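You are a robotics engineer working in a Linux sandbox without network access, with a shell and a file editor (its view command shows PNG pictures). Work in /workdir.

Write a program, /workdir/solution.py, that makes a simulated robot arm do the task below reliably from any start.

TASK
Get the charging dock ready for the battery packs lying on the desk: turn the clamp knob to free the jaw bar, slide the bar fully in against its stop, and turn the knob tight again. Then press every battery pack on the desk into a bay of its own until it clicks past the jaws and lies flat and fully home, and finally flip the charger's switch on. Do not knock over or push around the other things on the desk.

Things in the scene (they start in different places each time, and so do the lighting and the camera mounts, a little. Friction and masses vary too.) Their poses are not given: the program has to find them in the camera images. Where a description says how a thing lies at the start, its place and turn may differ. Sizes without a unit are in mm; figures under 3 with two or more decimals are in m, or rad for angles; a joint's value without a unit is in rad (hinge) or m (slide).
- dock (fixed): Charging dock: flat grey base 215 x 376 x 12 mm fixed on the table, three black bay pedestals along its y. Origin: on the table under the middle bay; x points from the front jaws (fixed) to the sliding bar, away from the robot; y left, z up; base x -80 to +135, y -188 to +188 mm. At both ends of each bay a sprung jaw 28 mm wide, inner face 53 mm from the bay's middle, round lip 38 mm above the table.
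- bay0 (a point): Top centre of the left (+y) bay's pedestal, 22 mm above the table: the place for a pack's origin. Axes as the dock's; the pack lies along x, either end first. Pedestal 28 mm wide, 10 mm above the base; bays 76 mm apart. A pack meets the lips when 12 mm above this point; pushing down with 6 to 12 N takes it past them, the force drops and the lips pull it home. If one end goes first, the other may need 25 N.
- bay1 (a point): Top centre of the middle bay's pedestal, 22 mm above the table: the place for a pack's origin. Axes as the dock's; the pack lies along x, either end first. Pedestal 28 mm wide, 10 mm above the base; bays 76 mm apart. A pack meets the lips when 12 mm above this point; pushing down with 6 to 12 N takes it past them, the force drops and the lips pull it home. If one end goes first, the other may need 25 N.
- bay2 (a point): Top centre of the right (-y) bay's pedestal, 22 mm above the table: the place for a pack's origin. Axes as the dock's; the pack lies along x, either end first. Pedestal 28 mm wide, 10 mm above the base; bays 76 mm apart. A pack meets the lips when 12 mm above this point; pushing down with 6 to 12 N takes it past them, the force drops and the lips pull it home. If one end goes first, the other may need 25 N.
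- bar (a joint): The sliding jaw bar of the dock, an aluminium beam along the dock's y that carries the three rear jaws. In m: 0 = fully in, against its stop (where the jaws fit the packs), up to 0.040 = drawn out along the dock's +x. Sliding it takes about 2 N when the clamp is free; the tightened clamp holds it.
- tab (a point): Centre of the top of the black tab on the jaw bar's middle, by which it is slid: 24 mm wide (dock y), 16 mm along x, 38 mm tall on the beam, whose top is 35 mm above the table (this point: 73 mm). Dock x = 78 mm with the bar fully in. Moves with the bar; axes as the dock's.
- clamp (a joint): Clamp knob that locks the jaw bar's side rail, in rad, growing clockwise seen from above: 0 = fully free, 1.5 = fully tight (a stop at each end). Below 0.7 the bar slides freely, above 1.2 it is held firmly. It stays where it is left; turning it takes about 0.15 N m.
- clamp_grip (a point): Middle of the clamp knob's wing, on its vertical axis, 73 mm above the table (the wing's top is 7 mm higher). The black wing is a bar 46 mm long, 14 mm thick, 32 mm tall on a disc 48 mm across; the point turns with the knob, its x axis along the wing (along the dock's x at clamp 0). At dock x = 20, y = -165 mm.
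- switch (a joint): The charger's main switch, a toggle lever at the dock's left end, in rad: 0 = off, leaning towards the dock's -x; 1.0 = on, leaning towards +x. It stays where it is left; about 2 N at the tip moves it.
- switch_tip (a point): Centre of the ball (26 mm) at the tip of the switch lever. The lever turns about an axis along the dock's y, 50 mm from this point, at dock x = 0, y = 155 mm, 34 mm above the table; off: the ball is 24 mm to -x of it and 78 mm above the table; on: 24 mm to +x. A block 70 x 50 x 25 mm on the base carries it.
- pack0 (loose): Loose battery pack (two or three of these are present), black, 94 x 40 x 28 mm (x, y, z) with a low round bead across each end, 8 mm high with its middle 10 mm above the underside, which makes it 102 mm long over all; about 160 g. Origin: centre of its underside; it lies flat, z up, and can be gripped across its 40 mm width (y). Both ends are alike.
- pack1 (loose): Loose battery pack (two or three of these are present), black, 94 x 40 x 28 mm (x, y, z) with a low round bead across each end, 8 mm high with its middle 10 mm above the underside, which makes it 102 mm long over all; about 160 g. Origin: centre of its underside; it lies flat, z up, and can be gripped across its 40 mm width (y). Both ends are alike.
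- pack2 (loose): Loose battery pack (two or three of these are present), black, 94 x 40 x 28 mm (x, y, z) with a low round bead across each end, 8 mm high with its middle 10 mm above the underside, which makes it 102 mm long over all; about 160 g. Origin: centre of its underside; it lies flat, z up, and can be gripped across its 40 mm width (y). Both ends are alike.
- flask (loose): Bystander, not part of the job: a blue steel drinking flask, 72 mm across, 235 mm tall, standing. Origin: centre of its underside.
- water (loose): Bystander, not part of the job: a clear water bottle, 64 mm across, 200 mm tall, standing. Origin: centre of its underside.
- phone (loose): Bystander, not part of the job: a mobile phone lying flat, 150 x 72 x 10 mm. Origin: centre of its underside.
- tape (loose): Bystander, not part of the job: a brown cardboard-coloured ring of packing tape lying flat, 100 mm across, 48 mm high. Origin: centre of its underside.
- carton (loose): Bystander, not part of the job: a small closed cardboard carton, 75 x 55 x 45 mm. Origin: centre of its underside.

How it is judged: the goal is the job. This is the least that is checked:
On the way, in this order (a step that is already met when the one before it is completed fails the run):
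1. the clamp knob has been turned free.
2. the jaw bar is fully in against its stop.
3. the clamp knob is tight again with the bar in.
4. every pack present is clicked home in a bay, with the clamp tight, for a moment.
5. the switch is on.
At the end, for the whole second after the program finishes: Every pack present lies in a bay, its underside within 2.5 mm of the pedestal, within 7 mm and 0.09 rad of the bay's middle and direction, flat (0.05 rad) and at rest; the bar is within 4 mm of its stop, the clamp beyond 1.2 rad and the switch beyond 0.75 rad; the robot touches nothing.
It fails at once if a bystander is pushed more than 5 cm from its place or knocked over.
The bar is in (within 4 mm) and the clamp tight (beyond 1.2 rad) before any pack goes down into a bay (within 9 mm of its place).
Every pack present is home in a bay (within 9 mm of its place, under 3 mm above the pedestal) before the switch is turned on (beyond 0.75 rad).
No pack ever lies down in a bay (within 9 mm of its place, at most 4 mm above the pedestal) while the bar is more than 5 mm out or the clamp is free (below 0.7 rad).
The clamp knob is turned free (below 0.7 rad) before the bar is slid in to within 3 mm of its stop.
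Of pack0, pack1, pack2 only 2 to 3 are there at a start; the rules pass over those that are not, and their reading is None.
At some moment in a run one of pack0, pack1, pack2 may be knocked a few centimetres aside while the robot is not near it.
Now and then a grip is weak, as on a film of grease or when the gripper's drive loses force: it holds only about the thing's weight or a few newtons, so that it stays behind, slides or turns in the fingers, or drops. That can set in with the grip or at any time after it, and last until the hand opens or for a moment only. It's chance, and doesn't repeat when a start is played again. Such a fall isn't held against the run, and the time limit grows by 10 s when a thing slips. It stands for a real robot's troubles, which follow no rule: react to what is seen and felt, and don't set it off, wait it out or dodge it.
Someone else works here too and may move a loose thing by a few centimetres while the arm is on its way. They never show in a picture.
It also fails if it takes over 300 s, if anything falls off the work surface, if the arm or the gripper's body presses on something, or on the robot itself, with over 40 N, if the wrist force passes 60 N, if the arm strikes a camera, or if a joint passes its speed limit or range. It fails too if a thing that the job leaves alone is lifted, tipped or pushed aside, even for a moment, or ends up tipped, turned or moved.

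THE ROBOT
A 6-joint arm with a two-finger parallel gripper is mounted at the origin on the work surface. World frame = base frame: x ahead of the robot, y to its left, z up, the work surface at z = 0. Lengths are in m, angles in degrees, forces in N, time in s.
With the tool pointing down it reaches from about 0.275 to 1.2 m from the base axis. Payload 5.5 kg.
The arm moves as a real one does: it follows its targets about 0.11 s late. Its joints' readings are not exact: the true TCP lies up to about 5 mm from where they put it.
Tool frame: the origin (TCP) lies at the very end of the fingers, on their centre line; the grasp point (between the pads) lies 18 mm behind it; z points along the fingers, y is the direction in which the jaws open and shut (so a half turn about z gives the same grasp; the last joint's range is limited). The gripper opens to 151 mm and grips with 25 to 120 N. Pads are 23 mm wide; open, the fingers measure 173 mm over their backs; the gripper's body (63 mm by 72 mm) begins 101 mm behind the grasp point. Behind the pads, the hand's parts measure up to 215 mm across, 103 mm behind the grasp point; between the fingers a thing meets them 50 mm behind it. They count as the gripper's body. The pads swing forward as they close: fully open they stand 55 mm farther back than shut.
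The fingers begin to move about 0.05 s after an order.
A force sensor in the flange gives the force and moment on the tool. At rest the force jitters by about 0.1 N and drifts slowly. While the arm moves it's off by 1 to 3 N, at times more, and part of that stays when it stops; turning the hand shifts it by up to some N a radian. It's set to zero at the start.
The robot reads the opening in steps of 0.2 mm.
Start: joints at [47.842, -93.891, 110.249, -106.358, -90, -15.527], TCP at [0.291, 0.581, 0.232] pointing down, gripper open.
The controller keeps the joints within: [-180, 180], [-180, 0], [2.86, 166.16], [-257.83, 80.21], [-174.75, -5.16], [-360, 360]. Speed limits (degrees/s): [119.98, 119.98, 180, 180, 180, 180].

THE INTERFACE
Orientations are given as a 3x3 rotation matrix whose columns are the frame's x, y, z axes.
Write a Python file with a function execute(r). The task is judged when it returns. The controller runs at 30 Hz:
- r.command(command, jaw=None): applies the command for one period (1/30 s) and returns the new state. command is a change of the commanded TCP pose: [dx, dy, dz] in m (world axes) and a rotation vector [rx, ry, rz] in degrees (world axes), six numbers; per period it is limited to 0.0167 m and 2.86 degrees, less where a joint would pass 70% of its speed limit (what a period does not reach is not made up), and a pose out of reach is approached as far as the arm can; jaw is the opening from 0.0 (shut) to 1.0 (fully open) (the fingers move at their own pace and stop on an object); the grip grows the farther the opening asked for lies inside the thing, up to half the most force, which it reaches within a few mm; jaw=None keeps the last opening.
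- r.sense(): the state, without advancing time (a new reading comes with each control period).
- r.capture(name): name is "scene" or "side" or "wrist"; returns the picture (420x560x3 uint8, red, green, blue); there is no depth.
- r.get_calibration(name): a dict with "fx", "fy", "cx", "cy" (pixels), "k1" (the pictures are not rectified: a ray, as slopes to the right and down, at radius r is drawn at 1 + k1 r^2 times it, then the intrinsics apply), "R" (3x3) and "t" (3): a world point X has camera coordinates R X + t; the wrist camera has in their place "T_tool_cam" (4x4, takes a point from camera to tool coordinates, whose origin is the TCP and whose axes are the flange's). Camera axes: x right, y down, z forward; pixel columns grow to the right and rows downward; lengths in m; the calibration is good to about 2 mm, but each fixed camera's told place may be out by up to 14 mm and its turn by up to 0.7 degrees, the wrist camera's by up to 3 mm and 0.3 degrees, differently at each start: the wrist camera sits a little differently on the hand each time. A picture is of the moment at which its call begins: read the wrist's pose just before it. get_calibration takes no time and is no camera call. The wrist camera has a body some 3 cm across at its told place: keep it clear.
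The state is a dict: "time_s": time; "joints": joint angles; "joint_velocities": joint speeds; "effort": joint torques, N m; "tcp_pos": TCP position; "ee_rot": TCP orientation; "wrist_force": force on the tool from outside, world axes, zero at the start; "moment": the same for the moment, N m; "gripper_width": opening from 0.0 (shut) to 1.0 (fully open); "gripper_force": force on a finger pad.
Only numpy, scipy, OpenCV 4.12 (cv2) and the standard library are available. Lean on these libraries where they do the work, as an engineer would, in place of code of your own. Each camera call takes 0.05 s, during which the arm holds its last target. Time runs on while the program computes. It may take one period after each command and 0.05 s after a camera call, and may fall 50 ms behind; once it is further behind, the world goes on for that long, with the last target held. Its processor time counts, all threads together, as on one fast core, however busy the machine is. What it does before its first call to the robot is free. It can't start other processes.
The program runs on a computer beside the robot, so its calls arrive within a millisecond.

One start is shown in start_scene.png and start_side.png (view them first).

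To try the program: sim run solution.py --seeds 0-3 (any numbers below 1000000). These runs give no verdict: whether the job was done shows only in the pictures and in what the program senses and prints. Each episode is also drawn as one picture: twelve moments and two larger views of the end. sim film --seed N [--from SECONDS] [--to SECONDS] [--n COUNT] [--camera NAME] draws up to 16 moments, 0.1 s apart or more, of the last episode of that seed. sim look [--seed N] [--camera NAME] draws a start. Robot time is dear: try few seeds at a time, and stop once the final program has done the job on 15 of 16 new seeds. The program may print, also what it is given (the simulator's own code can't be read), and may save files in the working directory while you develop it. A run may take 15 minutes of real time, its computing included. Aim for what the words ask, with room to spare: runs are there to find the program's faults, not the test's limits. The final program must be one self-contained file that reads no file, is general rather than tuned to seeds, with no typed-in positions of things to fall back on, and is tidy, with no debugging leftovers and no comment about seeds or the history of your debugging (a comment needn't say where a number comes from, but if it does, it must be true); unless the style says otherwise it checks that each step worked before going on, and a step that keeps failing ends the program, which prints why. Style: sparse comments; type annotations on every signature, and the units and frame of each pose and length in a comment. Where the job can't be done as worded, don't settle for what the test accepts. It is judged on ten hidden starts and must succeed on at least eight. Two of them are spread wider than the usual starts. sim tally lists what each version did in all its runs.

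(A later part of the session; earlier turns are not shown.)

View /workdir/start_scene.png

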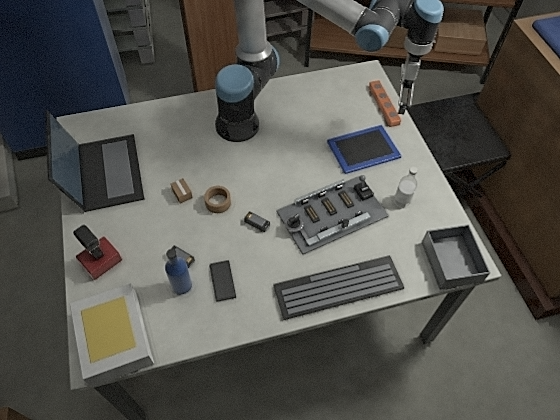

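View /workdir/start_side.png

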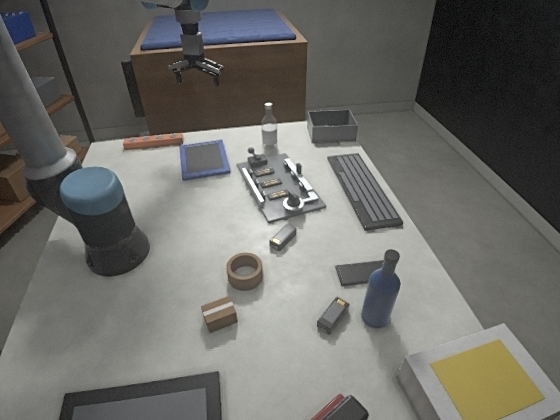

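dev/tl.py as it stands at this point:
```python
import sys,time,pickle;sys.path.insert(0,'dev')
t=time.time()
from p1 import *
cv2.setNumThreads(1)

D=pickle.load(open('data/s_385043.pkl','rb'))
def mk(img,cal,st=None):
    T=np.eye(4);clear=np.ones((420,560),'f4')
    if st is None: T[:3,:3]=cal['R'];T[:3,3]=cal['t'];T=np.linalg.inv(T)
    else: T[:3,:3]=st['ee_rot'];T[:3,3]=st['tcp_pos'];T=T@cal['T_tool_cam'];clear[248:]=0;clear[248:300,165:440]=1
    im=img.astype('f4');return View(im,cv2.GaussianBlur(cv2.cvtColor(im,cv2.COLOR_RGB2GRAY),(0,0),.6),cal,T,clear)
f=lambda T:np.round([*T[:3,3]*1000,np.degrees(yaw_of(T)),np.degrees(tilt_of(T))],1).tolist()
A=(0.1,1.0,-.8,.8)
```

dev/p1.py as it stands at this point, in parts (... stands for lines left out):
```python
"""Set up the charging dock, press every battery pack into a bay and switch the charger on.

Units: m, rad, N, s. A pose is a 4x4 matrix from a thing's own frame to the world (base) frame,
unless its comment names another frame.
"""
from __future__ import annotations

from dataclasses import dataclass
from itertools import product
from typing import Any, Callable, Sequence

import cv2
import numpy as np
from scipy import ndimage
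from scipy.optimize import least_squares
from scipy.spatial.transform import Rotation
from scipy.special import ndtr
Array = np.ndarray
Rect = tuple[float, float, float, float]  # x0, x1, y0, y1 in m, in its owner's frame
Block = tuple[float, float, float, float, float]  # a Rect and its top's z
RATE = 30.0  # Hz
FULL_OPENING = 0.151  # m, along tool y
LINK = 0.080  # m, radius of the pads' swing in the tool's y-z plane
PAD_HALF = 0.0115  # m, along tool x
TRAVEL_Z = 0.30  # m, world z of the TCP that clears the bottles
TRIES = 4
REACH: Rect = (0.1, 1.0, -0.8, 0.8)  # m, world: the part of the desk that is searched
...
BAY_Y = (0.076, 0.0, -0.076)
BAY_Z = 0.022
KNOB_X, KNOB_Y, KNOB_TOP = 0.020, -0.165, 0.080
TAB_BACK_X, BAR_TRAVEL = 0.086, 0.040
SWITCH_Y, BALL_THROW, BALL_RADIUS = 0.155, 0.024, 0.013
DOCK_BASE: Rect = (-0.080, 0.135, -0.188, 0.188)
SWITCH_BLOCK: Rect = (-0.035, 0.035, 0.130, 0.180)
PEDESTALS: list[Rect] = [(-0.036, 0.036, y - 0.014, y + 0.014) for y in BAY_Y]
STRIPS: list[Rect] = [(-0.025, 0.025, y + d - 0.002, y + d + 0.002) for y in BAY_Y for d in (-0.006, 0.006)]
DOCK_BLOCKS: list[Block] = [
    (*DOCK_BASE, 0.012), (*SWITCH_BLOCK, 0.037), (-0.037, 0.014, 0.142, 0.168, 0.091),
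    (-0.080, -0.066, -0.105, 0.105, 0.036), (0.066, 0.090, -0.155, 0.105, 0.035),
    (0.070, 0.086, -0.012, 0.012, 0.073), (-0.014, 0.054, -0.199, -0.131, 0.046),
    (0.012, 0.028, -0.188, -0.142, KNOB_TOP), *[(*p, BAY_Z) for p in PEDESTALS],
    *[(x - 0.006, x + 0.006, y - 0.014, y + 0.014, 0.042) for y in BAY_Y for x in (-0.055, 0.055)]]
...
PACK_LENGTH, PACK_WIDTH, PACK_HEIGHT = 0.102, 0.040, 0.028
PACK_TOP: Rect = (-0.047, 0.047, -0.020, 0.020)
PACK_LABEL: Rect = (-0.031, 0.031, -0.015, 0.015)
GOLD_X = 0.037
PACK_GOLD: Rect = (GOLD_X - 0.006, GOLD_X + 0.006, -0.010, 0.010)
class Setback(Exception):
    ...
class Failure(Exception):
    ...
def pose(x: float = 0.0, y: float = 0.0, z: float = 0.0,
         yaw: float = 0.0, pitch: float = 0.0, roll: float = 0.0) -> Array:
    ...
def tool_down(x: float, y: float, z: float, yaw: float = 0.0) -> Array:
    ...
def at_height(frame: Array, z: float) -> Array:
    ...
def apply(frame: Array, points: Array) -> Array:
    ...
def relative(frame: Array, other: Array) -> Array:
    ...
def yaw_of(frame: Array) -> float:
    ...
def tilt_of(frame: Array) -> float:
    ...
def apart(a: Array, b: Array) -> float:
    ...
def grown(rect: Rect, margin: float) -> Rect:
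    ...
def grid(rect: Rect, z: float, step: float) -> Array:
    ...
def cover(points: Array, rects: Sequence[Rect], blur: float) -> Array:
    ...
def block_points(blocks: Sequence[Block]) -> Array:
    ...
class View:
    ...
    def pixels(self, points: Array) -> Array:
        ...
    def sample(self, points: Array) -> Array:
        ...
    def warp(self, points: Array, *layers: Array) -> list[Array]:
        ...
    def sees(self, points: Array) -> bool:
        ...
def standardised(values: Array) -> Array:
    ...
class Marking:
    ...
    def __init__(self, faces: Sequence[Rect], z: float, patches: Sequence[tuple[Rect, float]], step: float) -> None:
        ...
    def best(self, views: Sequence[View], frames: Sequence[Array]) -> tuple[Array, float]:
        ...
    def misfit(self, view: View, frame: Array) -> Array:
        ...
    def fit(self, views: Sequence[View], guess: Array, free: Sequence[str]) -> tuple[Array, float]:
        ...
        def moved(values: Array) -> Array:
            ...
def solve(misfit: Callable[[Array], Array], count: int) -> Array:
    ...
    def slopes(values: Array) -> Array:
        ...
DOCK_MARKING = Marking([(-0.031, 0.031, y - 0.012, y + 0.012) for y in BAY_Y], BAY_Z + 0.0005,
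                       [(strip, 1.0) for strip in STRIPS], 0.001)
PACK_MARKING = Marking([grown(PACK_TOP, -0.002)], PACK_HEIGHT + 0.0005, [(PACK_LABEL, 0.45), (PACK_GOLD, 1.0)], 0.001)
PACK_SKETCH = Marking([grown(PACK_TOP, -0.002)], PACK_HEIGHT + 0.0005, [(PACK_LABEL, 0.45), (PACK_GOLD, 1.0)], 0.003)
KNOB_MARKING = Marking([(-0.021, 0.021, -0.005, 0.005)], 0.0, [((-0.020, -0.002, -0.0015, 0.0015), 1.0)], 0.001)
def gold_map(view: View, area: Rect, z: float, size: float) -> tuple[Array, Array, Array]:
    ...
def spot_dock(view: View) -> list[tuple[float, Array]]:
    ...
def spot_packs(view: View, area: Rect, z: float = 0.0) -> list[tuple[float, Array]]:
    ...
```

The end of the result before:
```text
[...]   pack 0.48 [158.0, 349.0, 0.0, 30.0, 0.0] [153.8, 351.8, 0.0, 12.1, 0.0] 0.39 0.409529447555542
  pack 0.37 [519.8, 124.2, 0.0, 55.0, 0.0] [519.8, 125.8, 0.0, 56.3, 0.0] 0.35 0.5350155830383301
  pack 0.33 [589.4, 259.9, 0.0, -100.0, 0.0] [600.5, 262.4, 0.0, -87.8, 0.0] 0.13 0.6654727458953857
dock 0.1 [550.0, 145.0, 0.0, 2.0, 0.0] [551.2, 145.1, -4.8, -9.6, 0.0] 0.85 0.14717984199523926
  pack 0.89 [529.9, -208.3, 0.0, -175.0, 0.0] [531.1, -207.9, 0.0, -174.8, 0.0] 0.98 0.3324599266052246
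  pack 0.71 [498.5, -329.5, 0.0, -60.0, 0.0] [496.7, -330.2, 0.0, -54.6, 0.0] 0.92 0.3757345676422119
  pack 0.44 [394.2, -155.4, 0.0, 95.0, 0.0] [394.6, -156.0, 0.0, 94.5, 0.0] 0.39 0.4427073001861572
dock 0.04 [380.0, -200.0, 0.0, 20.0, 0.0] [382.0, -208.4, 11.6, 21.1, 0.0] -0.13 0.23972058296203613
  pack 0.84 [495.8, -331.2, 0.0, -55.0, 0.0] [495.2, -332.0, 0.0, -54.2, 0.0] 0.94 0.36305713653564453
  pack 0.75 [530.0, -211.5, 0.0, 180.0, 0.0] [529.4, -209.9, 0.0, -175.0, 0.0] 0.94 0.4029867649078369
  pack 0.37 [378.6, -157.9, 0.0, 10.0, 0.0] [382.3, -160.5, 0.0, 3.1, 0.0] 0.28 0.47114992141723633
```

```bash
cd /workdir; sed -i 's/\[:40\]/[:90]/' dev/p1.py; cp dev/p1.py solution.py; cat >> solution.py <<'E'


def nearby(frame: Array, **offsets: Sequence[float]) -> Array:
    # Every combination of the offsets (arguments of pose(); m, rad) in the frame's own axes.
    stack = frame[None]
    for name, values in offsets.items():
        stack = (stack[:, None] @ np.array([pose(**{name: value}) for value in values])).reshape(-1, 4, 4)
    return stack


def fit_lying_pack(views: Sequence[View], rough: Array) -> tuple[Array, float]:
    # Pose (world, m) and score of a level pack at the rough pose's height.
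    guess, score = PACK_SKETCH.fit(views[:1], rough, PLANAR)
    if score < PACK_SCORE:
        return guess, 0.0
    tolerance = nearby(guess, x=(-0.003, 0.0, 0.003), y=(-0.003, 0.0, 0.003))
    agreeing = [view for view in views if PACK_SKETCH.best([view], tolerance)[1] > PACK_SCORE]
    if len(agreeing) < min(2, len(views)):
        return guess, 0.0
    return PACK_MARKING.fit(agreeing, guess, SPATIAL if len(agreeing) > 1 else PLANAR)


def fit_perched_pack(views: Sequence[View], rough: Array) -> tuple[Array, float]:
    # Pose (world, m) and score of a pack at any height and slant, its gold on the first view's ray.
    eye = views[0].camera[:3, 3]
    ray = apply(rough, np.array([GOLD_X, 0.0, PACK_HEIGHT])) - eye
    turns = nearby(pose(yaw=yaw_of(rough)), yaw=(-0.15, 0.0, 0.15), pitch=np.arange(-0.75, 0.8, 0.15))
    turns = turns @ pose(x=-GOLD_X, z=-PACK_HEIGHT)
    frames = np.vstack([pose(*(eye + ray * (z - eye[2]) / ray[2])) @ turns for z in np.arange(0.024, 0.12, 0.005)])
    fits = [(rough, 0.0)]
    for other in views[1:]:
        guess, score = PACK_SKETCH.best([views[0], other], frames)
        if score > 0.55:
            guess, _ = PACK_SKETCH.fit([views[0], other], guess, SPATIAL)
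            fits.append(PACK_MARKING.fit([views[0], other], guess, SPATIAL))
    return max(fits, key=lambda fit: fit[1])


def find_packs(views: Sequence[View], area: Rect) -> list[Array]:
    # Poses of the packs that lie label up in the area; world, m.
    hints = [(score, rough, view) for view in views for score, rough in spot_packs(view, area)[:6] if score > 0.5]
    packs: list[Array] = []
    for _, rough, view in sorted(hints, key=lambda hint: -hint[0]):
        gold = np.array([GOLD_X, 0.0, PACK_HEIGHT])
        if any(np.linalg.norm(view.pixels(apply(rough, gold)) - view.pixels(apply(p, gold))) < 10 for p in packs):
            continue
        ordered = [view] + [other for other in views if other is not view]
        pack, score = fit_lying_pack(ordered, rough)
        if score < PACK_SCORE:
            pack, score = fit_perched_pack(ordered, rough)
        if score >= PACK_SCORE and all(np.linalg.norm((pack - p)[:3, 3]) > 0.02 for p in packs):
            on_desk = pack[2, 3] < 0.004 and tilt_of(pack) < 0.1
            packs.append(pose(*pack[:2, 3], 0.0, yaw_of(pack)) if on_desk else pack)
    return packs


def clutter_mask(view: View, known: Sequence[Array]) -> Array:
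    # 1 for pixels that show neither bare desk nor a known thing, given by its corners (world, m).
    image = cv2.GaussianBlur(view.image, (0, 0), 1.0)
    visible = view.clear > 0.5
    bright = visible & (view.grey > np.percentile(view.grey[visible], 50))
    shade = image / np.median(image[bright], axis=0)
    mask = ((shade.max(-1) < 0.42) | (np.ptp(shade, axis=-1) > 0.22 * shade.max(-1))).astype(np.uint8)
    mask = cv2.morphologyEx(mask, cv2.MORPH_CLOSE, np.ones((13, 13), np.uint8))
    for corners in known:
        cv2.fillConvexPoly(mask, cv2.convexHull(np.rint(view.pixels(corners)).astype(np.int32)), 0)
    return cv2.morphologyEx(mask, cv2.MORPH_OPEN, np.ones((5, 5), np.uint8)).astype(np.float32)


def corners_of(block: Block) -> Array:
    # m, in the block's frame.
    return np.array(list(product(block[:2], block[2:4], (0.0, block[4]))))


def carve(views: Sequence[View], area: Rect, known: Sequence[Array]) -> Array:
    # Points above the area that no view shows to be empty: a hull of the other things; world, m.
    masks = [clutter_mask(view, known) for view in views]
    cloud, below = [], True
    for z in np.arange(0.010, 0.26, 0.01):
        points = grid(area, z, 0.004)
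        filled, clear = np.array([view.warp(points, mask, view.clear) for view, mask in zip(views, masks)]
                                 ).swapaxes(0, 1) > 0.5
        witnesses = clear.sum(0)
        below = (filled | ~clear).all(0) & ((witnesses > 1) | ((witnesses == 1) & below))
        cloud.append(points[below])
    return np.vstack(cloud)


# ---------------------------------------------------------------- planning

def pad_retreat(opening: float) -> float:
    # How far the finger ends stand behind the TCP at this opening; m, along tool z.
    return LINK - float(np.sqrt(LINK ** 2 - (opening / 2) ** 2))


def clearance(tool: Array, opening: float, cloud: Array) -> float:
    # Least gap (m, at most ROOM) between the cloud and the hand on its way straight down to the pose; world, m.
    tip, half = -pad_retreat(opening), opening / 2
    parts = [(-0.013, 0.013, half + 0.011, tip - 0.040, tip),  # tool frame, m: x0, x1, half width, z0, z1
             (-0.015, 0.015, half + 0.024, tip - 0.065, tip - 0.036),
             (-0.022, 0.022, half + 0.033, -0.160, tip - 0.055),
             (-0.036, 0.036, 0.042, -0.230, -0.115), (-0.050, 0.050, 0.050, -0.400, -0.215),
             (0.0, 0.120, 0.026, -0.245, -0.200)]
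    close = cloud[np.linalg.norm(cloud[:, :2] - tool[:2, 3], axis=1) < 0.16 + 0.25 * tilt_of(tool)]
    gap = ROOM
    for rise in (0.0, 0.04, 0.1):
        local = apply(np.linalg.inv(pose(z=rise) @ tool), close)
        for x0, x1, y, z0, z1 in parts:
            outside = np.maximum(np.array([x0, -y, z0]) - local, local - [x1, y, z1])
            distance = np.linalg.norm(np.maximum(outside, 0.0), axis=1) + np.minimum(outside.max(1), 0.0)
            gap = min(gap, float(distance.min(initial=ROOM)))
    return gap


@dataclass
class Grasp:
    hold: Array  # TCP pose in the pack's frame, m
    width: float  # m, the pack's size along tool y
    opening: float  # m, along tool y, on the way in and out
    gap: float = 0.0  # m, from the hand to the nearest other thing


def plan_grasp(pack: Array, cloud: Array, lengthwise: bool) -> Grasp:
    # pack, cloud: world, m.
    width = PACK_LENGTH - 0.008 if lengthwise else PACK_WIDTH
    openings = (0.114,) if lengthwise else (0.056, 0.048)
    shifts = (0.0,) if lengthwise else (0.0, -0.016, 0.016)
    height = FINGER_Z - pad_retreat(width)
    slant = float(np.arctan2(pack[2, 0], pack[2, 2]))
    options = []
    for opening, shift, turn, upright in product(openings, shifts, (0.0, np.pi), {0.0, round(slant / 2, 2)}):
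        hold = pose(shift, 0.0, height, pitch=upright) @ tool_down(0.0, 0.0, 0.0, turn + lengthwise * np.pi / 2)
        gap = clearance(pack @ hold, opening, cloud)
        cost = 0.4 * abs(shift) + 0.3 * (openings[0] - opening) + 0.001 * abs(yaw_of(pack @ hold)) + 0.03 * abs(upright)
        options.append((gap - cost, Grasp(hold, width, opening, gap)))
    return max(options, key=lambda option: option[0])[1]


def plan_carry(start: Array, goal: Array, cloud: Array) -> tuple[Array, float]:
    # A short, low route between two xy places: its corner (xy) and the pack's underside z; world, m.
    cell = 0.005
    origin = np.minimum(start, goal) - 0.3
    heights = np.zeros(((np.abs(goal - start) + 0.6) / cell).astype(int), np.float32)
    index = np.rint((cloud[:, :2] - origin) / cell).astype(int)
    inside = ((index >= 0) & (index < heights.shape)).all(1)
    np.maximum.at(heights, tuple(index[inside].T), cloud[inside, 2])
    radii = np.arange(6, 17)  # cells: the room kept round the hand grows as it leaves its start
    tallest = np.array([cv2.dilate(heights, cv2.getStructuringElement(cv2.MORPH_ELLIPSE, (2 * n + 1,) * 2))
                        for n in radii])
    routes = []
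    for share, dx, dy in product((0.0, 0.5), *[np.arange(-0.2, 0.21, 0.04)] * 2):
        corner = start + share * (goal - start) + [dx, dy]
        path = np.vstack([np.linspace(start, corner, 50), np.linspace(corner, goal, 80)])
        if np.linalg.norm(path, axis=1).min() < min(0.33, np.linalg.norm(start) - 0.001):
            continue
        i, j = np.rint((path - origin) / cell).astype(int).T
        room = np.minimum(0.7 * np.linalg.norm(path - start, axis=1) / cell, len(radii) - 1).astype(int)
        z = float(tallest[room, i, j].max()) + 0.02
        routes.append((np.linalg.norm(np.diff(path, axis=0), axis=1).sum() + 4.0 * z - 0.01 * share, corner, z))
    return min(routes, key=lambda route: route[0])[1:]


# ---------------------------------------------------------------- arm

class Arm:
    def __init__(self, robot: Any) -> None:
        self.robot = robot
        self.state = robot.sense()
        self.lens = robot.get_calibration("wrist")
        self.mount = np.array(self.lens["T_tool_cam"])  # camera pose in the tool frame, m
        self.lean = np.zeros(2)  # rad: the hand's true pitch and roll less those read, in the first link's frame
        self.rise = 0.0  # m: the TCP's true world z less that read
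        self.sensor_bias = np.zeros(3)  # N, tool frame
        self.target = self.tcp()  # commanded TCP pose, world, m
        self.jaw = 1.0

    def tcp(self, state: dict[str, Any] | None = None) -> Array:
        # TCP pose, world, m.
        state = state or self.state
        out = pose(*state["tcp_pos"])
        out[:3, :3] = state["ee_rot"]
        out[2, 3] += self.rise
        return out

    def camera(self, state: dict[str, Any], mount: Array, lean: Array) -> Array:
        # Wrist camera pose, world, m; mount and lean as the attributes of those names.
        link = pose(yaw=np.radians(state["joints"][0]))
        hand = self.tcp(state)
        hand[:3, :3] = (link @ pose(pitch=lean[0], roll=lean[1]) @ link.T @ hand)[:3, :3]
        return hand @ mount

    def opening(self) -> float:
        # m, along tool y.
        return self.state["gripper_width"] * FULL_OPENING

    def load(self) -> Array:
        # Force (N) and the moment about z (N m), world axes.
        force = self.state["wrist_force"] - np.array(self.state["ee_rot"]) @ self.sensor_bias
        return np.append(force, self.state["moment"][2])

    def look(self, name: str = "wrist") -> View:
        self.state = self.robot.sense()
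        image = self.robot.capture(name).astype(np.float32)
        clear = np.ones(image.shape[:2], np.float32)
        if name == "wrist":
            camera = self.camera(self.state, self.mount, self.lean)
            clear[244:, :170] = clear[244:, 436:] = clear[298:] = 0.0
        else:
            camera = self.fixed_camera(name)
        grey = cv2.GaussianBlur(cv2.cvtColor(image, cv2.COLOR_RGB2GRAY), (0, 0), 0.6)
        return View(image, grey, self.robot.get_calibration(name), camera, clear)

    def fixed_camera(self, name: str) -> Array:
        # Camera pose, world, m.
        lens = self.robot.get_calibration(name)
        to_camera = pose(*lens["t"])
        to_camera[:3, :3] = lens["R"]
        return np.linalg.inv(to_camera)

    def step(self, target: Array) -> None:
        # target: TCP pose for this period, world, m.
        turn = Rotation.from_matrix(target[:3, :3] @ self.target[:3, :3].T).as_rotvec(degrees=True)
        self.state = self.robot.command([*(target[:3, 3] - self.target[:3, 3]), *turn], self.jaw)
        self.target = target

    def wait(self, seconds: float) -> None:
        for _ in range(round(seconds * RATE)):
            self.step(self.target)

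    def line(self, goal: Array) -> tuple[Array, Array]:
        # Start and change of x, y, z (m), yaw, pitch, roll (rad) from the target to the goal pose; world.
        ends = [np.append(f[:3, 3], Rotation.from_matrix(f[:3, :3]).as_euler("ZYX")) for f in (self.target, goal)]
        change = ends[1] - ends[0]
        change[3:] = (change[3:] + np.pi) % (2 * np.pi) - np.pi
        wound = np.radians(self.state["joints"][0] - self.state["joints"][5]) + change[3]
        if abs(wound) > 1.6 * np.pi:
            change[3] -= 2 * np.pi * np.sign(wound)
        return ends[0], change

    def move(self, goal: Array, speed: float = 0.24, limit: float = 20.0, settle: float = 0.3,
             watch: Callable[[], None] | None = None) -> None:
        # goal: TCP pose, world, m; speed: mean, m/s; limit: N, beyond which the hand has met something.
        start, change = self.line(goal)
        length = np.linalg.norm(change[:3])
        seconds = max(length / speed, np.abs(change[3:]).sum() / 0.85, np.sqrt(length / 0.3), 0.1)
        idle, trail = self.load(), [self.target]
        for phase in np.linspace(0.0, np.pi, int(seconds * RATE) + 2)[1:]:
            self.step(pose(*(start + change * (1 - np.cos(phase)) / 2)))
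            if np.linalg.norm((self.load() - idle)[:3]) > limit:
                for earlier in trail[:-12:-1]:
                    self.step(earlier)
                self.wait(0.3)
                raise Setback("the hand met something on its way")
            trail.append(self.target)
            if watch:
                watch()
        self.wait(settle)

    def feel(self, goal: Array, speed: float, met: Callable[[Array], bool], yielding: bool = False) -> Array | None:
        # Creeps to the goal (TCP pose, world, m) until met(change of load); returns the TCP pose at that moment.
        # speed: m/s, a radian counting as 0.05 m. A yielding hand gives way to horizontal forces.
        start, change = self.line(goal)
        seconds = max(np.linalg.norm(change[:3]), 0.05 * np.abs(change[3:]).max()) / speed
        idle, trail = self.load(), [self.target]
        for share in [*np.linspace(0.0, 1.0, int(seconds * RATE) + 2)[1:], 1.0, 1.0, 1.0, 1.0]:
            self.step(pose(*(start + change * share)))
            load = self.load() - idle
            if met(load) or np.linalg.norm(load[:3]) > 38.0:
                contact = self.tcp()
                self.step(trail[-4:][0])
                self.wait(0.15)
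                if not met(load):
                    raise Setback("the hand jammed")
                return contact
            trail.append(self.target)
            if yielding:
                start[:2] += np.clip(1.0e-5 * (load[:2] - np.clip(load[:2], -2.0, 2.0)), -2e-4, 2e-4)
        return None

    def open_to(self, opening: float) -> None:
        # opening: m, along tool y. Returns when the fingers are at rest.
        self.jaw = opening / FULL_OPENING
        self.wait(0.1)
        for _ in range(25):
            before = self.opening()
            self.wait(0.1)
            if abs(self.opening() - before) < 0.0003:
                return

    def climb(self, z: float) -> None:
        # Straight up to at least world z, m.
        if self.target[2, 3] < z - 1e-4:
            self.move(at_height(self.target, z), limit=35.0, settle=0.0)


# ---------------------------------------------------------------- job

class Job:
    def __init__(self, robot: Any) -> None:
        self.arm = Arm(robot)
        self.dock = np.eye(4)  # world, m; set by find_dock
        self.seated: set[int] = set()  # bays that hold a pack
        self.leads: list[Array] = []  # where loose packs were last seen; world, m
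        self.pack_count = 2

    def run(self) -> None:
        self.insist("find the dock", self.find_dock)
        self.insist("measure the dock", self.measure_dock)
        self.insist("make the dock ready", self.prepare_dock)
        self.insist("fill the bays", self.fill_bays)
        self.insist("switch the charger on", self.switch_on)

    def insist(self, what: str, action: Callable[[], None]) -> None:
        reason = None
        for _ in range(TRIES):
            if self.arm.state["time_s"] > LAST_START:
                raise Failure(f"no time left to {what}")
            try:
                return action()
            except Setback as setback:
                reason = setback
                print(f"{self.arm.state['time_s']:.0f} s, trying to {what}: {reason}")
        raise Failure(f"could not {what}: {reason}")

    def over_dock(self, x: float, y: float, z: float, yaw: float = 0.0) -> Array:
        # World TCP pose for a place (m) and heading (rad) in the dock's frame.
        return self.dock @ tool_down(x, y, z, yaw)

    def view_from_above(self, x: float, y: float, z: float) -> View:
        # The wrist picture with the TCP near this place (world, m), kept off the base and the fixed cameras.
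        place = np.array([x, y])
        for centre, radius in [(np.zeros(2), 0.36)] + [(self.arm.fixed_camera(n)[:2, 3], 0.33) for n in FIXED]:
            place = centre + (place - centre) * max(1.0, radius / np.linalg.norm(place - centre))
        self.arm.climb(TRAVEL_Z - 0.04)
        self.arm.jaw = 1.0
        self.arm.move(tool_down(*place, z))
        if self.arm.opening() < FULL_OPENING - 0.002:
            self.arm.open_to(FULL_OPENING)
        if np.abs(self.arm.tcp() - self.arm.target).max() > 0.001:
            self.arm.wait(0.3)
            self.arm.target = self.arm.tcp()
        return self.arm.look()

    # ------------------------------------------------------------ dock

    def find_dock(self) -> None:
        hints = [hint for name in FIXED for hint in spot_dock(self.arm.look(name))[:2]]
        for _, rough in sorted(hints, key=lambda hint: -hint[0]):
            view = self.view_from_above(rough[0, 3] + 0.03, rough[1, 3], TRAVEL_Z)
            for _, guess in spot_dock(view)[:2]:
                guess, _ = DOCK_MARKING.best([view], nearby(guess, y=np.arange(-0.008, 0.009, 0.002),
                                                            yaw=np.arange(-0.21, 0.22, 0.03)))
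                guess, _ = DOCK_MARKING.best([view], nearby(guess, x=np.arange(-0.024, 0.025, 0.002)))
                self.dock, score = DOCK_MARKING.fit([view], guess, PLANAR)
                if score > 0.78:
                    return
        raise Setback("no row of three bays in sight")

    def measure_dock(self) -> None:
        # A touch on a pedestal gives the height; pictures from several headings then give the
        # dock's pose together with the errors of the camera's mount and of the hand's lean.
        arm = self.arm
        arm.climb(TRAVEL_Z)
        arm.wait(0.2)
        shots = [(arm.look(), arm.state)]
        arm.jaw = 0.0
        arm.move(self.over_dock(0.0, 0.0, HOVER_Z), settle=0.0)
        arm.move(self.over_dock(0.0, 0.0, BAY_Z + 0.012))
        touch = arm.feel(self.over_dock(0.0, 0.0, BAY_Z - 0.010), 0.008, lambda load: load[2] > 4.0)
        arm.climb(HOVER_Z)
        if touch is None:
            raise Setback("the pedestal was not felt")
        arm.rise += BAY_Z - touch[2, 3]
        arm.target = pose(z=BAY_Z - touch[2, 3]) @ arm.target
        arm.jaw = 1.0
        for x, y, yaw in ((0.0, -0.02, 1.1), (0.0, 0.0, 0.0), (0.0, 0.03, -1.5)):
            arm.move(self.over_dock(x, y, HOVER_Z + 0.02, yaw))
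            shots.append((arm.look(), arm.state))

        def unpack(values: Array) -> tuple[Array, Array, Array]:
            # Dock pose (world, m), camera mount (tool frame, m) and lean (rad).
            return (self.dock @ pose(*0.001 * values[:2], yaw=0.01 * values[2]),
                    arm.mount @ pose(*0.001 * values[3:6], *0.003 * values[6:9]), arm.lean + 0.003 * values[9:])

        def misfit(values: Array) -> Array:
            dock, mount, lean = unpack(values)
            return np.concatenate([0.01 * values[3:]] + [
                DOCK_MARKING.misfit(replace(view, camera=arm.camera(state, mount, lean)), dock) for view, state in shots])

        # Each picture's own fit brings the joint fit within the thin strips' reach.
        alone = []
        for view, state in shots:
            view.camera = arm.camera(state, arm.mount, arm.lean)
            guess, _ = DOCK_MARKING.best([view], nearby(self.dock, y=np.arange(-0.009, 0.0091, 0.0015)))
            guess, _ = DOCK_MARKING.fit([view], guess, (*PLANAR, "z"))
            alone.append(view.pixels(apply(guess, DOCK_MARKING.points[::199])))

        def pixel_misfit(values: Array) -> Array:
            dock, mount, lean = unpack(values)
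            return np.concatenate([0.3 * values[3:]] + [
                (replace(view, camera=arm.camera(state, mount, lean)).pixels(apply(dock, DOCK_MARKING.points[::199]))
                 - seen).ravel() for (view, state), seen in zip(shots, alone)])

        rough = solve(pixel_misfit, 11)
        dock, mount, lean = unpack(rough + solve(lambda values: misfit(rough + values), 11))
        scores = [DOCK_MARKING.best([replace(v, camera=arm.camera(s, mount, lean))], [dock])[1] for v, s in shots]
        if min(scores) < 0.6:
            raise Setback("the pictures of the bays do not agree")
        self.dock, arm.mount, arm.lean = dock, mount, lean
        turning = np.vstack([np.hstack([np.array(state["ee_rot"])[:2, :2], np.eye(2)]) for _, state in shots])
        forces = np.concatenate([state["wrist_force"][:2] for _, state in shots])
        arm.sensor_bias[:2] = np.linalg.lstsq(turning, forces, rcond=None)[0][:2]

    def prepare_dock(self) -> None:
        self.insist("free the clamp", lambda: self.turn_clamp(CLAMP_FREE))
        self.insist("slide the bar in", self.slide_bar)
        self.insist("tighten the clamp", lambda: self.turn_clamp(CLAMP_TIGHT))
        self.slide_bar()

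    def clamp_angle(self) -> float:
        # rad, clockwise from the dock's x, read from the white mark on the wing.
        view = self.arm.look()
        knob = self.dock @ pose(KNOB_X, KNOB_Y, KNOB_TOP)
        guess, _ = KNOB_MARKING.best([view], nearby(knob, yaw=np.radians(np.arange(0, 360, 3))))
        wing, score = KNOB_MARKING.fit([view], guess, PLANAR)
        if score < 0.5 or apart(wing, knob) > 0.004:
            raise Setback("the knob's wing was not seen")
        return (0.8 - yaw_of(relative(knob, wing))) % np.pi - 0.8

    def turn_clamp(self, goal: float) -> None:
        # goal: rad, clockwise from the dock's x.
        arm = self.arm

        def at_knob(z: float, angle: float) -> Array:
            # World TCP pose at height z (m) with the pads along the wing at this angle (rad).
            return self.over_dock(KNOB_X, KNOB_Y, z, -angle)

        arm.climb(HOVER_Z)
        arm.jaw = 0.040 / FULL_OPENING
        arm.move(at_knob(HOVER_Z, CLAMP_TIGHT + CLAMP_FREE - goal))
        angle = self.clamp_angle()
        arm.move(at_knob(HOVER_Z - 0.02, angle), settle=0.1)
        try:
            arm.move(at_knob(0.058, angle), speed=0.05, limit=10.0, settle=0.2)
            arm.open_to(0.016)
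            arm.jaw = 0.008 / FULL_OPENING
            arm.feel(pose(z=0.0005) @ arm.target, 0.001, lambda load: False, yielding=True)
            if not 0.010 < arm.opening() < 0.019:
                raise Setback("the knob's wing is not between the fingers")
            brisk = goal - np.clip(goal - angle, -0.08, 0.08)
            for turn, speed in ((brisk - angle, 0.03), (goal - brisk, 0.006)):
                if arm.feel(arm.target @ pose(yaw=turn), speed, lambda load: abs(load[3]) > 0.5, True) is not None:
                    break
        finally:
            arm.open_to(0.040)
            arm.move(at_height(arm.target, HOVER_Z))
        angle = self.clamp_angle()
        if abs(angle - goal) > 0.1:
            raise Setback(f"the knob stands at {angle:.2f} rad")

    def slide_bar(self) -> None:
        # Pushes the tab until it stops, which also measures where the bar stands.
        arm = self.arm
        home = TAB_BACK_X + PAD_HALF  # dock x of the TCP with the bar in, m
        behind = home + BAR_TRAVEL + 0.006
        arm.climb(HOVER_Z)
        arm.jaw = 0.0
        arm.move(self.over_dock(behind, 0.0, HOVER_Z), settle=0.1)
        arm.move(self.over_dock(behind, 0.0, 0.052), speed=0.08, limit=10.0)
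        for x, speed in ((home + 0.004, 0.02), (home - 0.005, 0.005)):
            stop = arm.feel(self.over_dock(x, 0.0, 0.052), speed, lambda load: load[:3] @ self.dock[:3, 0] > 9.0)
            if stop is not None:
                break
        arm.move(arm.target @ pose(x=0.006), limit=35.0, settle=0.1)
        arm.climb(HOVER_Z)
        if stop is None:
            raise Setback("the bar's stop was not felt")
        out = relative(self.dock, stop)[0, 3] - home
        if out > 0.002:
            raise Setback(f"the bar stands {1000 * out:.0f} mm short of its stop")

    def switch_on(self) -> None:
        arm = self.arm
        reach = BALL_RADIUS + PAD_HALF  # m, along dock x, from the TCP to the centre of the ball it touches
        before, done, z = -BALL_THROW - reach - 0.010, BALL_THROW - reach, 0.066  # TCP, dock frame, m
        arm.climb(HOVER_Z)
        arm.open_to(0.0)
        arm.move(self.over_dock(before, SWITCH_Y, max(HOVER_Z, arm.target[2, 3])), settle=0.0)
        arm.move(self.over_dock(before, SWITCH_Y, HOVER_Z), settle=0.0)
        arm.move(self.over_dock(before, SWITCH_Y, z), speed=0.08, limit=10.0)
        for x, speed in ((done - 0.006, 0.03), (done + 0.006, 0.006)):
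            stop = arm.feel(self.over_dock(x, SWITCH_Y, z), speed, lambda load: load[:3] @ self.dock[:3, 0] < -7.0)
            if stop is not None:
                break
        arm.move(arm.target @ pose(x=-0.012), limit=35.0, settle=0.1)
        arm.climb(HOVER_Z)
        if stop is None or relative(self.dock, stop)[0, 3] < done - 0.005:
            raise Setback("the lever was not felt at its far stop")

    # ------------------------------------------------------------ packs

    def bay(self, index: int) -> Array:
        # Pose of a pack that is home in this bay; world, m.
        return self.dock @ pose(0.0, BAY_Y[index], BAY_Z)

    def bay_under(self, pack: Array) -> int | None:
        # The bay with which the pack (world, m) is lined up, at home or on the lips.
        for index in range(len(BAY_Y)):
            offset = relative(self.bay(index), pack)
            if (np.abs(offset[:3, 3]) < [0.007, 0.0045, 0.017]).all() and abs(offset[1, 0]) < 0.06:
                return index
        return None

    def is_home(self, pack: Array) -> bool:
        # pack: world, m.
        return self.bay_under(pack) is not None and pack[2, 3] < BAY_Z + 0.003 and abs(pack[2, 0]) < 0.05

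    def note(self, packs: Sequence[Array]) -> list[Array]:
        # Keeps track of the loose ones among the packs (world, m) and returns them.
        loose = [pack for pack in packs if not (self.is_home(pack) and self.bay_under(pack) in self.seated)]
        self.leads = loose + [old for old in self.leads if all(apart(old, new) > 0.07 for new in loose)]
        self.pack_count = min(len(BAY_Y), max(self.pack_count, len(self.seated) + len(loose)))
        return loose

    def search_desk(self) -> None:
        stations = list(product((0.45, 0.72), (-0.5, -0.17, 0.17, 0.5)))  # TCP x, y; world, m
        while stations and len(self.seated) + len(self.leads) < len(BAY_Y):
            station = min(stations, key=lambda xy: np.linalg.norm(self.arm.target[:2, 3] - xy))
            stations.remove(station)
            view = self.view_from_above(*station, TRAVEL_Z + 0.06)
            taken = [view.pixels((self.bay(index) @ pose(z=PACK_HEIGHT))[:3, 3]) for index in self.seated]
            self.note([pack for pack in find_packs([view], REACH) if all(
                np.linalg.norm(view.pixels((pack @ pose(z=PACK_HEIGHT))[:3, 3]) - uv) > 8 for uv in taken)])
            if self.leads:
                return

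    def survey(self, place: Array) -> tuple[list[View], list[Array]]:
        # Three pictures round the place and the poses of the packs in them; world, m.
        x, y = place[:2, 3]
        side = 1.0 if self.arm.target[1, 3] > y else -1.0
        views = [self.view_from_above(x + dx, y + side * dy, TRAVEL_Z + 0.02)
                 for dx, dy in ((-0.03, 0.16), (0.10, 0.0), (-0.03, -0.14))]
        return views, find_packs(views, (x - 0.3, x + 0.3, y - 0.4, y + 0.4))

    def obstacles(self, views: Sequence[View], pack: Array, packs: Sequence[Array]) -> Array:
        # Points in everything but the pack itself; world, m.
        body = (*grown(PACK_TOP, 0.004), PACK_HEIGHT + 0.002)
        others = [other for other in packs if other is not pack] + [self.bay(index) for index in self.seated]
        known = [apply(frame, corners_of(body)) for frame in [pack, *others]]
        known += [apply(self.dock, corners_of((*grown(block[:4], 0.004), block[4]))) for block in DOCK_BLOCKS]
        ends = np.array([pack[:2, 3], self.dock[:2, 3]])
        area = grown(tuple(np.sort(ends, axis=0).T.ravel()), 0.28)
        return np.vstack([carve(views, area, known), apply(self.dock, block_points(DOCK_BLOCKS))]
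                         + [apply(other, block_points([(*PACK_TOP, PACK_HEIGHT)])) for other in others])

    def fill_bays(self) -> None:
        while len(self.seated) < len(BAY_Y):
            if not self.leads:
                self.search_desk()
            if not self.leads:
                break
            self.insist("put a pack in its bay", self.load_pack)
        _, packs = self.survey(self.dock)
        self.seated &= {self.bay_under(pack) for pack in packs if self.is_home(pack)}
        if self.note(packs) or len(self.seated) < self.pack_count:
            raise Setback(f"{len(self.seated)} of {self.pack_count} packs are seen to be home")

    def load_pack(self) -> None:
        if not self.leads:
            return
        lead = self.leads.pop(int(np.argmin([apart(lead, self.dock) for lead in self.leads])))
        views, packs = self.survey(lead)
        pack = min(self.note(packs), key=lambda other: apart(other, lead), default=None)
        if pack is None or apart(pack, lead) > 0.1:
            raise Setback("the pack is not where it was last seen")
        index = self.bay_under(pack)
        if index is None:
            cloud = self.obstacles(views, pack, packs)
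            grasp = plan_grasp(pack, cloud, lengthwise=False)
            if grasp.gap < 0.005:
                endwise = plan_grasp(pack, cloud, lengthwise=True)
                if endwise.gap > max(grasp.gap, 0.002):
                    self.move_into_the_open(pack, endwise, cloud)
                    raise Setback("the pack had to be moved into the open first")
                if grasp.gap < 0.0:
                    raise Setback("there is no room for the hand at the pack")
            index = max(set(range(len(BAY_Y))) - self.seated)
            self.pick(pack, grasp)
            try:
                self.carry_to_bay(index, grasp, cloud)
            except Setback:
                self.put_down(grasp)
                raise
        self.leads = [old for old in self.leads if apart(old, self.bay(index)) > 0.03] + [self.bay(index)]
        self.press_home(index)
        self.leads.pop()
        self.seated.add(index)

    def pick(self, pack: Array, grasp: Grasp) -> None:
        # pack: world, m. It is measured again twice on the way down, in case it was moved.
        arm = self.arm
        arm.jaw = grasp.opening / FULL_OPENING
        arm.move(at_height(pack @ grasp.hold, TRAVEL_Z - 0.03), settle=0.0)
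        arm.open_to(grasp.opening)
        for standoff in (0.10, 0.04):
            arm.move(pack @ grasp.hold @ pose(z=-standoff), speed=0.16, limit=10.0)
            view = arm.look()
            guess, _ = PACK_SKETCH.fit([view], pack, PLANAR)
            seen, score = PACK_MARKING.fit([view], guess, PLANAR)
            if score < 0.7 or apart(seen, pack) > 0.006:
                raise Setback("the pack has moved")
            pack = seen
        arm.move(pack @ grasp.hold @ pose(z=-0.025), settle=0.0)
        arm.move(pack @ grasp.hold, speed=0.04, limit=8.0, settle=0.15)
        arm.open_to(grasp.width - 0.012)
        if not -0.004 < arm.opening() - grasp.width < 0.010:
            arm.open_to(grasp.opening)
            raise Setback("the fingers missed the pack")
        self.leads = [lead for lead in self.leads if apart(lead, pack) > 0.02]

    def check_grip(self, grasp: Grasp) -> None:
        if self.arm.opening() < grasp.width - 0.004:
            raise Setback("the pack slipped out of the fingers")

    def held_pack(self, grasp: Grasp) -> Array:
        # Pose of the gripped pack in the tool frame, m.
        self.check_grip(grasp)
        view = replace(self.arm.look(), camera=self.arm.mount)
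        slips = nearby(np.linalg.inv(grasp.hold) @ pose(z=0.02), x=np.arange(-0.012, 0.013, 0.004),
                       z=np.arange(-0.012, 0.009, 0.004), pitch=np.arange(-0.45, 0.5, 0.15)) @ pose(z=-0.02)
        guess, _ = PACK_SKETCH.best([view], slips)
        guess, _ = PACK_SKETCH.fit([view], guess, ("x", "z", "pitch"))
        held, score = PACK_MARKING.fit([view], guess, ("x", "y", "z", "yaw", "pitch"))
        slip = held @ grasp.hold
        if score < 0.7 or tilt_of(slip) > 0.15 or np.linalg.norm(slip[:3, 3]) > 0.012:
            raise Setback("the pack has slid in the fingers")
        return held

    def carry_to_bay(self, index: int, grasp: Grasp, cloud: Array) -> None:
        # cloud: world, m.
        arm = self.arm
        place = max((self.bay(index) @ pose(yaw=turn) for turn in (0.0, np.pi)),
                    key=lambda frame: (frame @ grasp.hold)[:3, 0] @ (arm.target[:3, 0] + 0.5 * self.dock[:3, 0]))
        corner, z = plan_carry(arm.target[:2, 3], place[:2, 3], cloud)
        z = max(z, arm.target[2, 3] + 0.03) + grasp.hold[2, 3]
        lifted = at_height(arm.target, z)
        for goal, limit in ((lifted, 35.0), (pose(*(corner - lifted[:2, 3])) @ lifted, 15.0),
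                            (at_height(place @ grasp.hold, z), 15.0)):
            arm.move(goal, limit=limit, settle=0.0, watch=lambda: self.check_grip(grasp))
        arm.wait(0.1)
        hold = grasp.hold
        for rise in (0.028, 0.018):
            held = self.held_pack(grasp)
            hold = np.linalg.inv(held)
            if tilt_of(held @ grasp.hold) < 0.03:
                hold[:3, :3] = grasp.hold[:3, :3]
            arm.move(pose(z=rise) @ place @ hold, speed=0.08, limit=12.0, settle=0.2)
        arm.feel(pose(z=-0.002) @ place @ hold, 0.008, lambda load: load[2] > 24.0, yielding=True)
        arm.open_to(0.054)

    def put_down(self, grasp: Grasp) -> None:
        # Lowers whatever is still in the fingers until it rests, and lets go.
        arm = self.arm
        arm.wait(0.4)
        self.leads.append(at_height(arm.tcp(), 0.0))
        try:
            if arm.opening() > grasp.width - 0.004:
                arm.feel(at_height(arm.target, grasp.hold[2, 3] - 0.002), 0.025, lambda load: load[2] > 5.0)
        finally:
            arm.open_to(grasp.opening)

    def move_into_the_open(self, pack: Array, grasp: Grasp, cloud: Array) -> None:
        # Takes the pack (world, m) by its ends to a spot near by where its sides are free.
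        level = pose(*pack[:2, 3], 0.0, yaw_of(pack))
        spots = []
        for reach, bearing in product((0.03, 0.06), np.radians(np.arange(0, 360, 45))):
            spot = pose(reach * np.cos(bearing), reach * np.sin(bearing)) @ level
            gap = min(clearance(spot @ grasp.hold, grasp.opening, cloud),
                      max(clearance(spot @ tool_down(0.0, 0.0, FINGER_Z, turn), 0.056, cloud) for turn in (0.0, np.pi)))
            spots.append((gap - 0.05 * reach, spot))
        merit, spot = max(spots, key=lambda option: option[0])
        if merit < 0.0:
            raise Setback("there is no free spot near the pack")
        self.pick(pack, grasp)
        try:
            self.arm.move(pose(z=0.015) @ self.arm.target, limit=35.0, settle=0.0)
            self.arm.move(at_height(spot @ grasp.hold, self.arm.target[2, 3]), speed=0.06, limit=10.0,
                          watch=lambda: self.check_grip(grasp))
        finally:
            self.put_down(grasp)

    def pack_in_bay(self, index: int) -> Array:
        # Pose (world, m) of the pack in or on this bay, seen from just above.
        arm = self.arm
        arm.climb(0.085)
        arm.jaw = 0.054 / FULL_OPENING
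        turn = 0.0 if arm.target[:3, 0] @ self.dock[:3, 0] > 0.0 else np.pi
        if apart(arm.target, self.bay(index)) > 0.04:
            arm.move(self.over_dock(0.0, BAY_Y[index], max(HOVER_Z, arm.target[2, 3]), turn))
        arm.move(self.over_dock(0.0, BAY_Y[index], 0.085, turn), limit=10.0, settle=0.1)
        arm.open_to(0.054)
        view = arm.look()
        guess, _ = PACK_SKETCH.best([view], nearby(self.bay(index), x=(-0.004, 0.0, 0.004), y=(-0.003, 0.0, 0.003),
                                                   z=(0.0, 0.006, 0.012), yaw=(0.0, np.pi), pitch=(-0.12, 0.0, 0.12)))
        pack, score = PACK_MARKING.fit([view], guess, ("x", "y", "z", "yaw", "pitch"))
        if score < 0.7 or self.bay_under(pack) != index:
            raise Setback("the pack does not lie in line with its bay")
        return pack

    def press_home(self, index: int) -> None:
        # Presses on the pack with shut fingers, on its high end if it has one, until it is felt and seen to be home.
        arm = self.arm
        top = BAY_Z + PACK_HEIGHT  # world z, m
        pack = self.pack_in_bay(index)
        for _ in range(TRIES):
            slope = -relative(self.dock, pack)[0, 2]
            x = 0.028 * np.sign(slope) if abs(slope) > 0.06 else 0.0  # dock frame, m
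            arm.open_to(0.0)
            arm.move(self.over_dock(x, BAY_Y[index], pack[2, 3] + PACK_HEIGHT + slope * x + 0.006,
                                    yaw_of(relative(self.dock, arm.target))), speed=0.06, limit=12.0, settle=0.2)
            stop = arm.feel(at_height(arm.target, top - 0.004), 0.007, lambda load: load[2] > 26.0)
            pack = self.pack_in_bay(index)
            if stop is not None and stop[2, 3] < top + 0.0012 and self.is_home(pack):
                return
        raise Setback("the pack does not click home")


def execute(r: Any) -> None:
    cv2.setNumThreads(1)
    job = Job(r)
    try:
        job.run()
        print(f"Done: {len(job.seated)} packs are home and the charger is on.")
    except Failure as failure:
        print(f"Stopped: {failure}.")
    job.arm.wait(0.3)
E
python3 - <<'E'
s=open('/workdir/solution.py').read()
s=s.replace("import dataclass\n","import dataclass, replace\n").replace("TRIES = 4\n",'''HOVER_Z = 0.11  # m, world z of the TCP that clears the dock
FINGER_Z = 0.010  # m, pack frame: height of the finger ends on a gripped pack
ROOM = 0.025  # m, a gap round the hand, in any direction, beyond which more is no better
CLAMP_FREE, CLAMP_TIGHT = 0.1, 1.5  # rad
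PACK_SCORE = 0.78  # least correlation of a picture with a pack's top
TRIES = 5
LAST_START = 285.0  # s, after which no new try begins
FIXED = ("scene", "side")
PLANAR = ("x", "y", "yaw")
SPATIAL = ("x", "y", "z", "yaw", "pitch", "roll")
''')
open('/workdir/solution.py','w').write(s)
E
cat > dev/wrap.py <<'E'

import pickle as _pk, time as _tm, traceback as _tb
_exec=execute
def _f(x):
    if isinstance(x,np.ndarray):
        if x.shape==(4,4): return np.round([*x[:3,3]*1000,*Rotation.from_matrix(x[:3,:3]).as_euler('ZYX',degrees=True)],1).tolist()
        return np.round(x,4).tolist() if x.size<8 else x.shape
    if isinstance(x,(list,tuple)): return [_f(i) for i in x]
    if isinstance(x,View): return 'V'
    if isinstance(x,Grasp): return ('G',_f(x.hold),x.opening,round(x.gap,4))
    if isinstance(x,float): return round(float(x),3)
    return x
class _R:
    def __init__(s,r): s.r=r;s.S=[];s.I=[];s.E=[];s.job=None
    def sense(s): return s.r.sense()
    def get_calibration(s,n): return s.r.get_calibration(n)
    def command(s,c,j=None):
        st=s.r.command(c,j);s.S.append([st['time_s'],*st['tcp_pos'],*st['wrist_force'],*st['moment'],st['gripper_width'],st['gripper_force'],j,*c]);return st
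    def capture(s,n):
        st=s.r.sense();im=s.r.capture(n);s.I.append((n,st,im));return im
def execute(r):
    R=_R(r)
    def tr(o,n,show=True):
        g=o[n] if isinstance(o,dict) else getattr(o,n)
        def w(*a,**k):
            if a and isinstance(a[0],Job): R.job=a[0]
            t=_tm.process_time();out=g(*a,**k);ts=R.S[-1][0] if R.S else 0
            if n in('obstacles','find_packs'): R.E.append((n,ts,len(R.I),out))
            if n=='fit' and (a[0] is PACK_SKETCH or len(a[1])>1): return out
            x=out
            if n in('feel','pack_in_bay') and out is not None: x=relative(R.job.dock,out)
            if n=='measure_dock': x=[R.job.dock,relative(np.array(R.job.arm.lens['T_tool_cam']),R.job.arm.mount),R.job.arm.lean,R.job.arm.rise*1000,R.job.arm.sensor_bias]
            L.append(f"{ts:6.1f} #{len(R.I)-1} {n} {_f(x)} cpu{_tm.process_time()-t:.1f}");return out
        if isinstance(o,dict): o[n]=w
        else: setattr(o,n,w)
    L=[]
    for n in 'measure_dock clamp_angle obstacles held_pack pack_in_bay pick press_home put_down move_into_the_open switch_on'.split(): tr(Job,n)
    tr(Arm,'feel');tr(Marking,'fit')
    for n in 'find_packs plan_grasp plan_carry'.split(): tr(globals(),n)
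    try: _exec(R)
    except Exception: print(_tb.format_exc())
    finally:
        cal={n:r.get_calibration(n) for n in('scene','side','wrist')}
        k='%05d'%(abs(cal['scene']['t'][0])*1e8%1e5);print('log',k)
        open(f'data/{k}.txt','w').write('\n'.join(L)+'\n')
        j=R.job
        _pk.dump(dict(cal=cal,S=np.array(R.S),I=R.I,E=R.E,dock=j.dock,mount=j.arm.mount,lean=j.arm.lean,rise=j.arm.rise),open(f'data/{k}.pkl','wb'))
E
cat > dev/go.sh <<'E'
cd /workdir; cat solution.py dev/wrap.py $2 > dev/logged.py; sim run dev/logged.py --seeds $1
E
cat > dev/t2.py <<'E'
import sys;sys.path.insert(0,'.')
from tl import mk,D,f,time
import solution as S, numpy as np, cv2
vs=[mk(i,D['cal']['wrist'],s) for s,i in D['w']]
t=time.time();P=S.find_packs(vs[6:8],S.REACH);print([f(p) for p in P],time.time()-t)
class J: dock=S.pose(.5538,.146,0,np.radians(-9.7));seated=set()
c=S.Job.obstacles(J,vs[6:8],P[0],P);print(c.shape,time.time()-t)
for l in (0,1): print(S.plan_grasp(P[0],c,l),time.time()-t)
print(S.plan_carry(P[0][:2,3],J.dock[:2,3],c),time.time()-t)
print(f(S.fit_perched_pack(vs[6:8],P[0])[0]),time.time()-t)
k=J.dock@S.pose(.02,-.165,.08)
for v in (vs[1],vs[5],vs[6]):
    g,_=S.KNOB_MARKING.best([v],S.nearby(k,yaw=np.radians(np.arange(0,360,3))));w,s=S.KNOB_MARKING.fit([v],g,S.PLANAR);print(f(S.relative(k,w)),s)
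E
OPENBLAS_NUM_THREADS=1 python3 dev/t2.py
```

```text
[[530.0, -209.5, 0.0, -174.9, 0.0], [497.2, -330.8, 0.0, -54.1, 0.0]] 0.5486524105072021
(20319, 3) 0.891221284866333
Grasp(hold=array([[-1.00000000e+00,  1.22464680e-16,  1.49975978e-32,
        -1.60000000e-02],
       [ 1.22464680e-16,  1.00000000e+00,  1.22464680e-16,
         0.00000000e+00],
       [ 0.00000000e+00,  1.22464680e-16, -1.00000000e+00,
         7.45966692e-03],
       [ 0.00000000e+00,  0.00000000e+00,  0.00000000e+00,
         1.00000000e+00]]), width=0.04, opening=0.056, gap=0.014074913808509998) 1.0013349056243896
Grasp(hold=array([[ 2.22044605e-16,  1.00000000e+00,  1.22464680e-16,
         0.00000000e+00],
       [ 1.00000000e+00, -2.22044605e-16, -2.46519033e-32,
         0.00000000e+00],
       [ 0.00000000e+00,  1.22464680e-16, -1.00000000e+00,
        -5.26206676e-03],
       [ 0.00000000e+00,  0.00000000e+00,  0.00000000e+00,
         1.00000000e+00]]), width=0.094, opening=0.114, gap=-0.021603302687611715) 1.0194659233093262
(array([ 0.50188709, -0.07172874]), 0.09999999821186066) 1.0514981746673584
[530.0, -209.4, -3.4, -174.9, 2.3] 1.279313087463379
[0.2, 1.3, 0.0, -83.3, 0.0] 0.9268868290863344
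[0.6, 1.3, 0.0, -83.5, 0.0] 0.959784775093847
[-2.2, -1.3, 0.0, -84.4, 0.0] 0.9332378053827176
```

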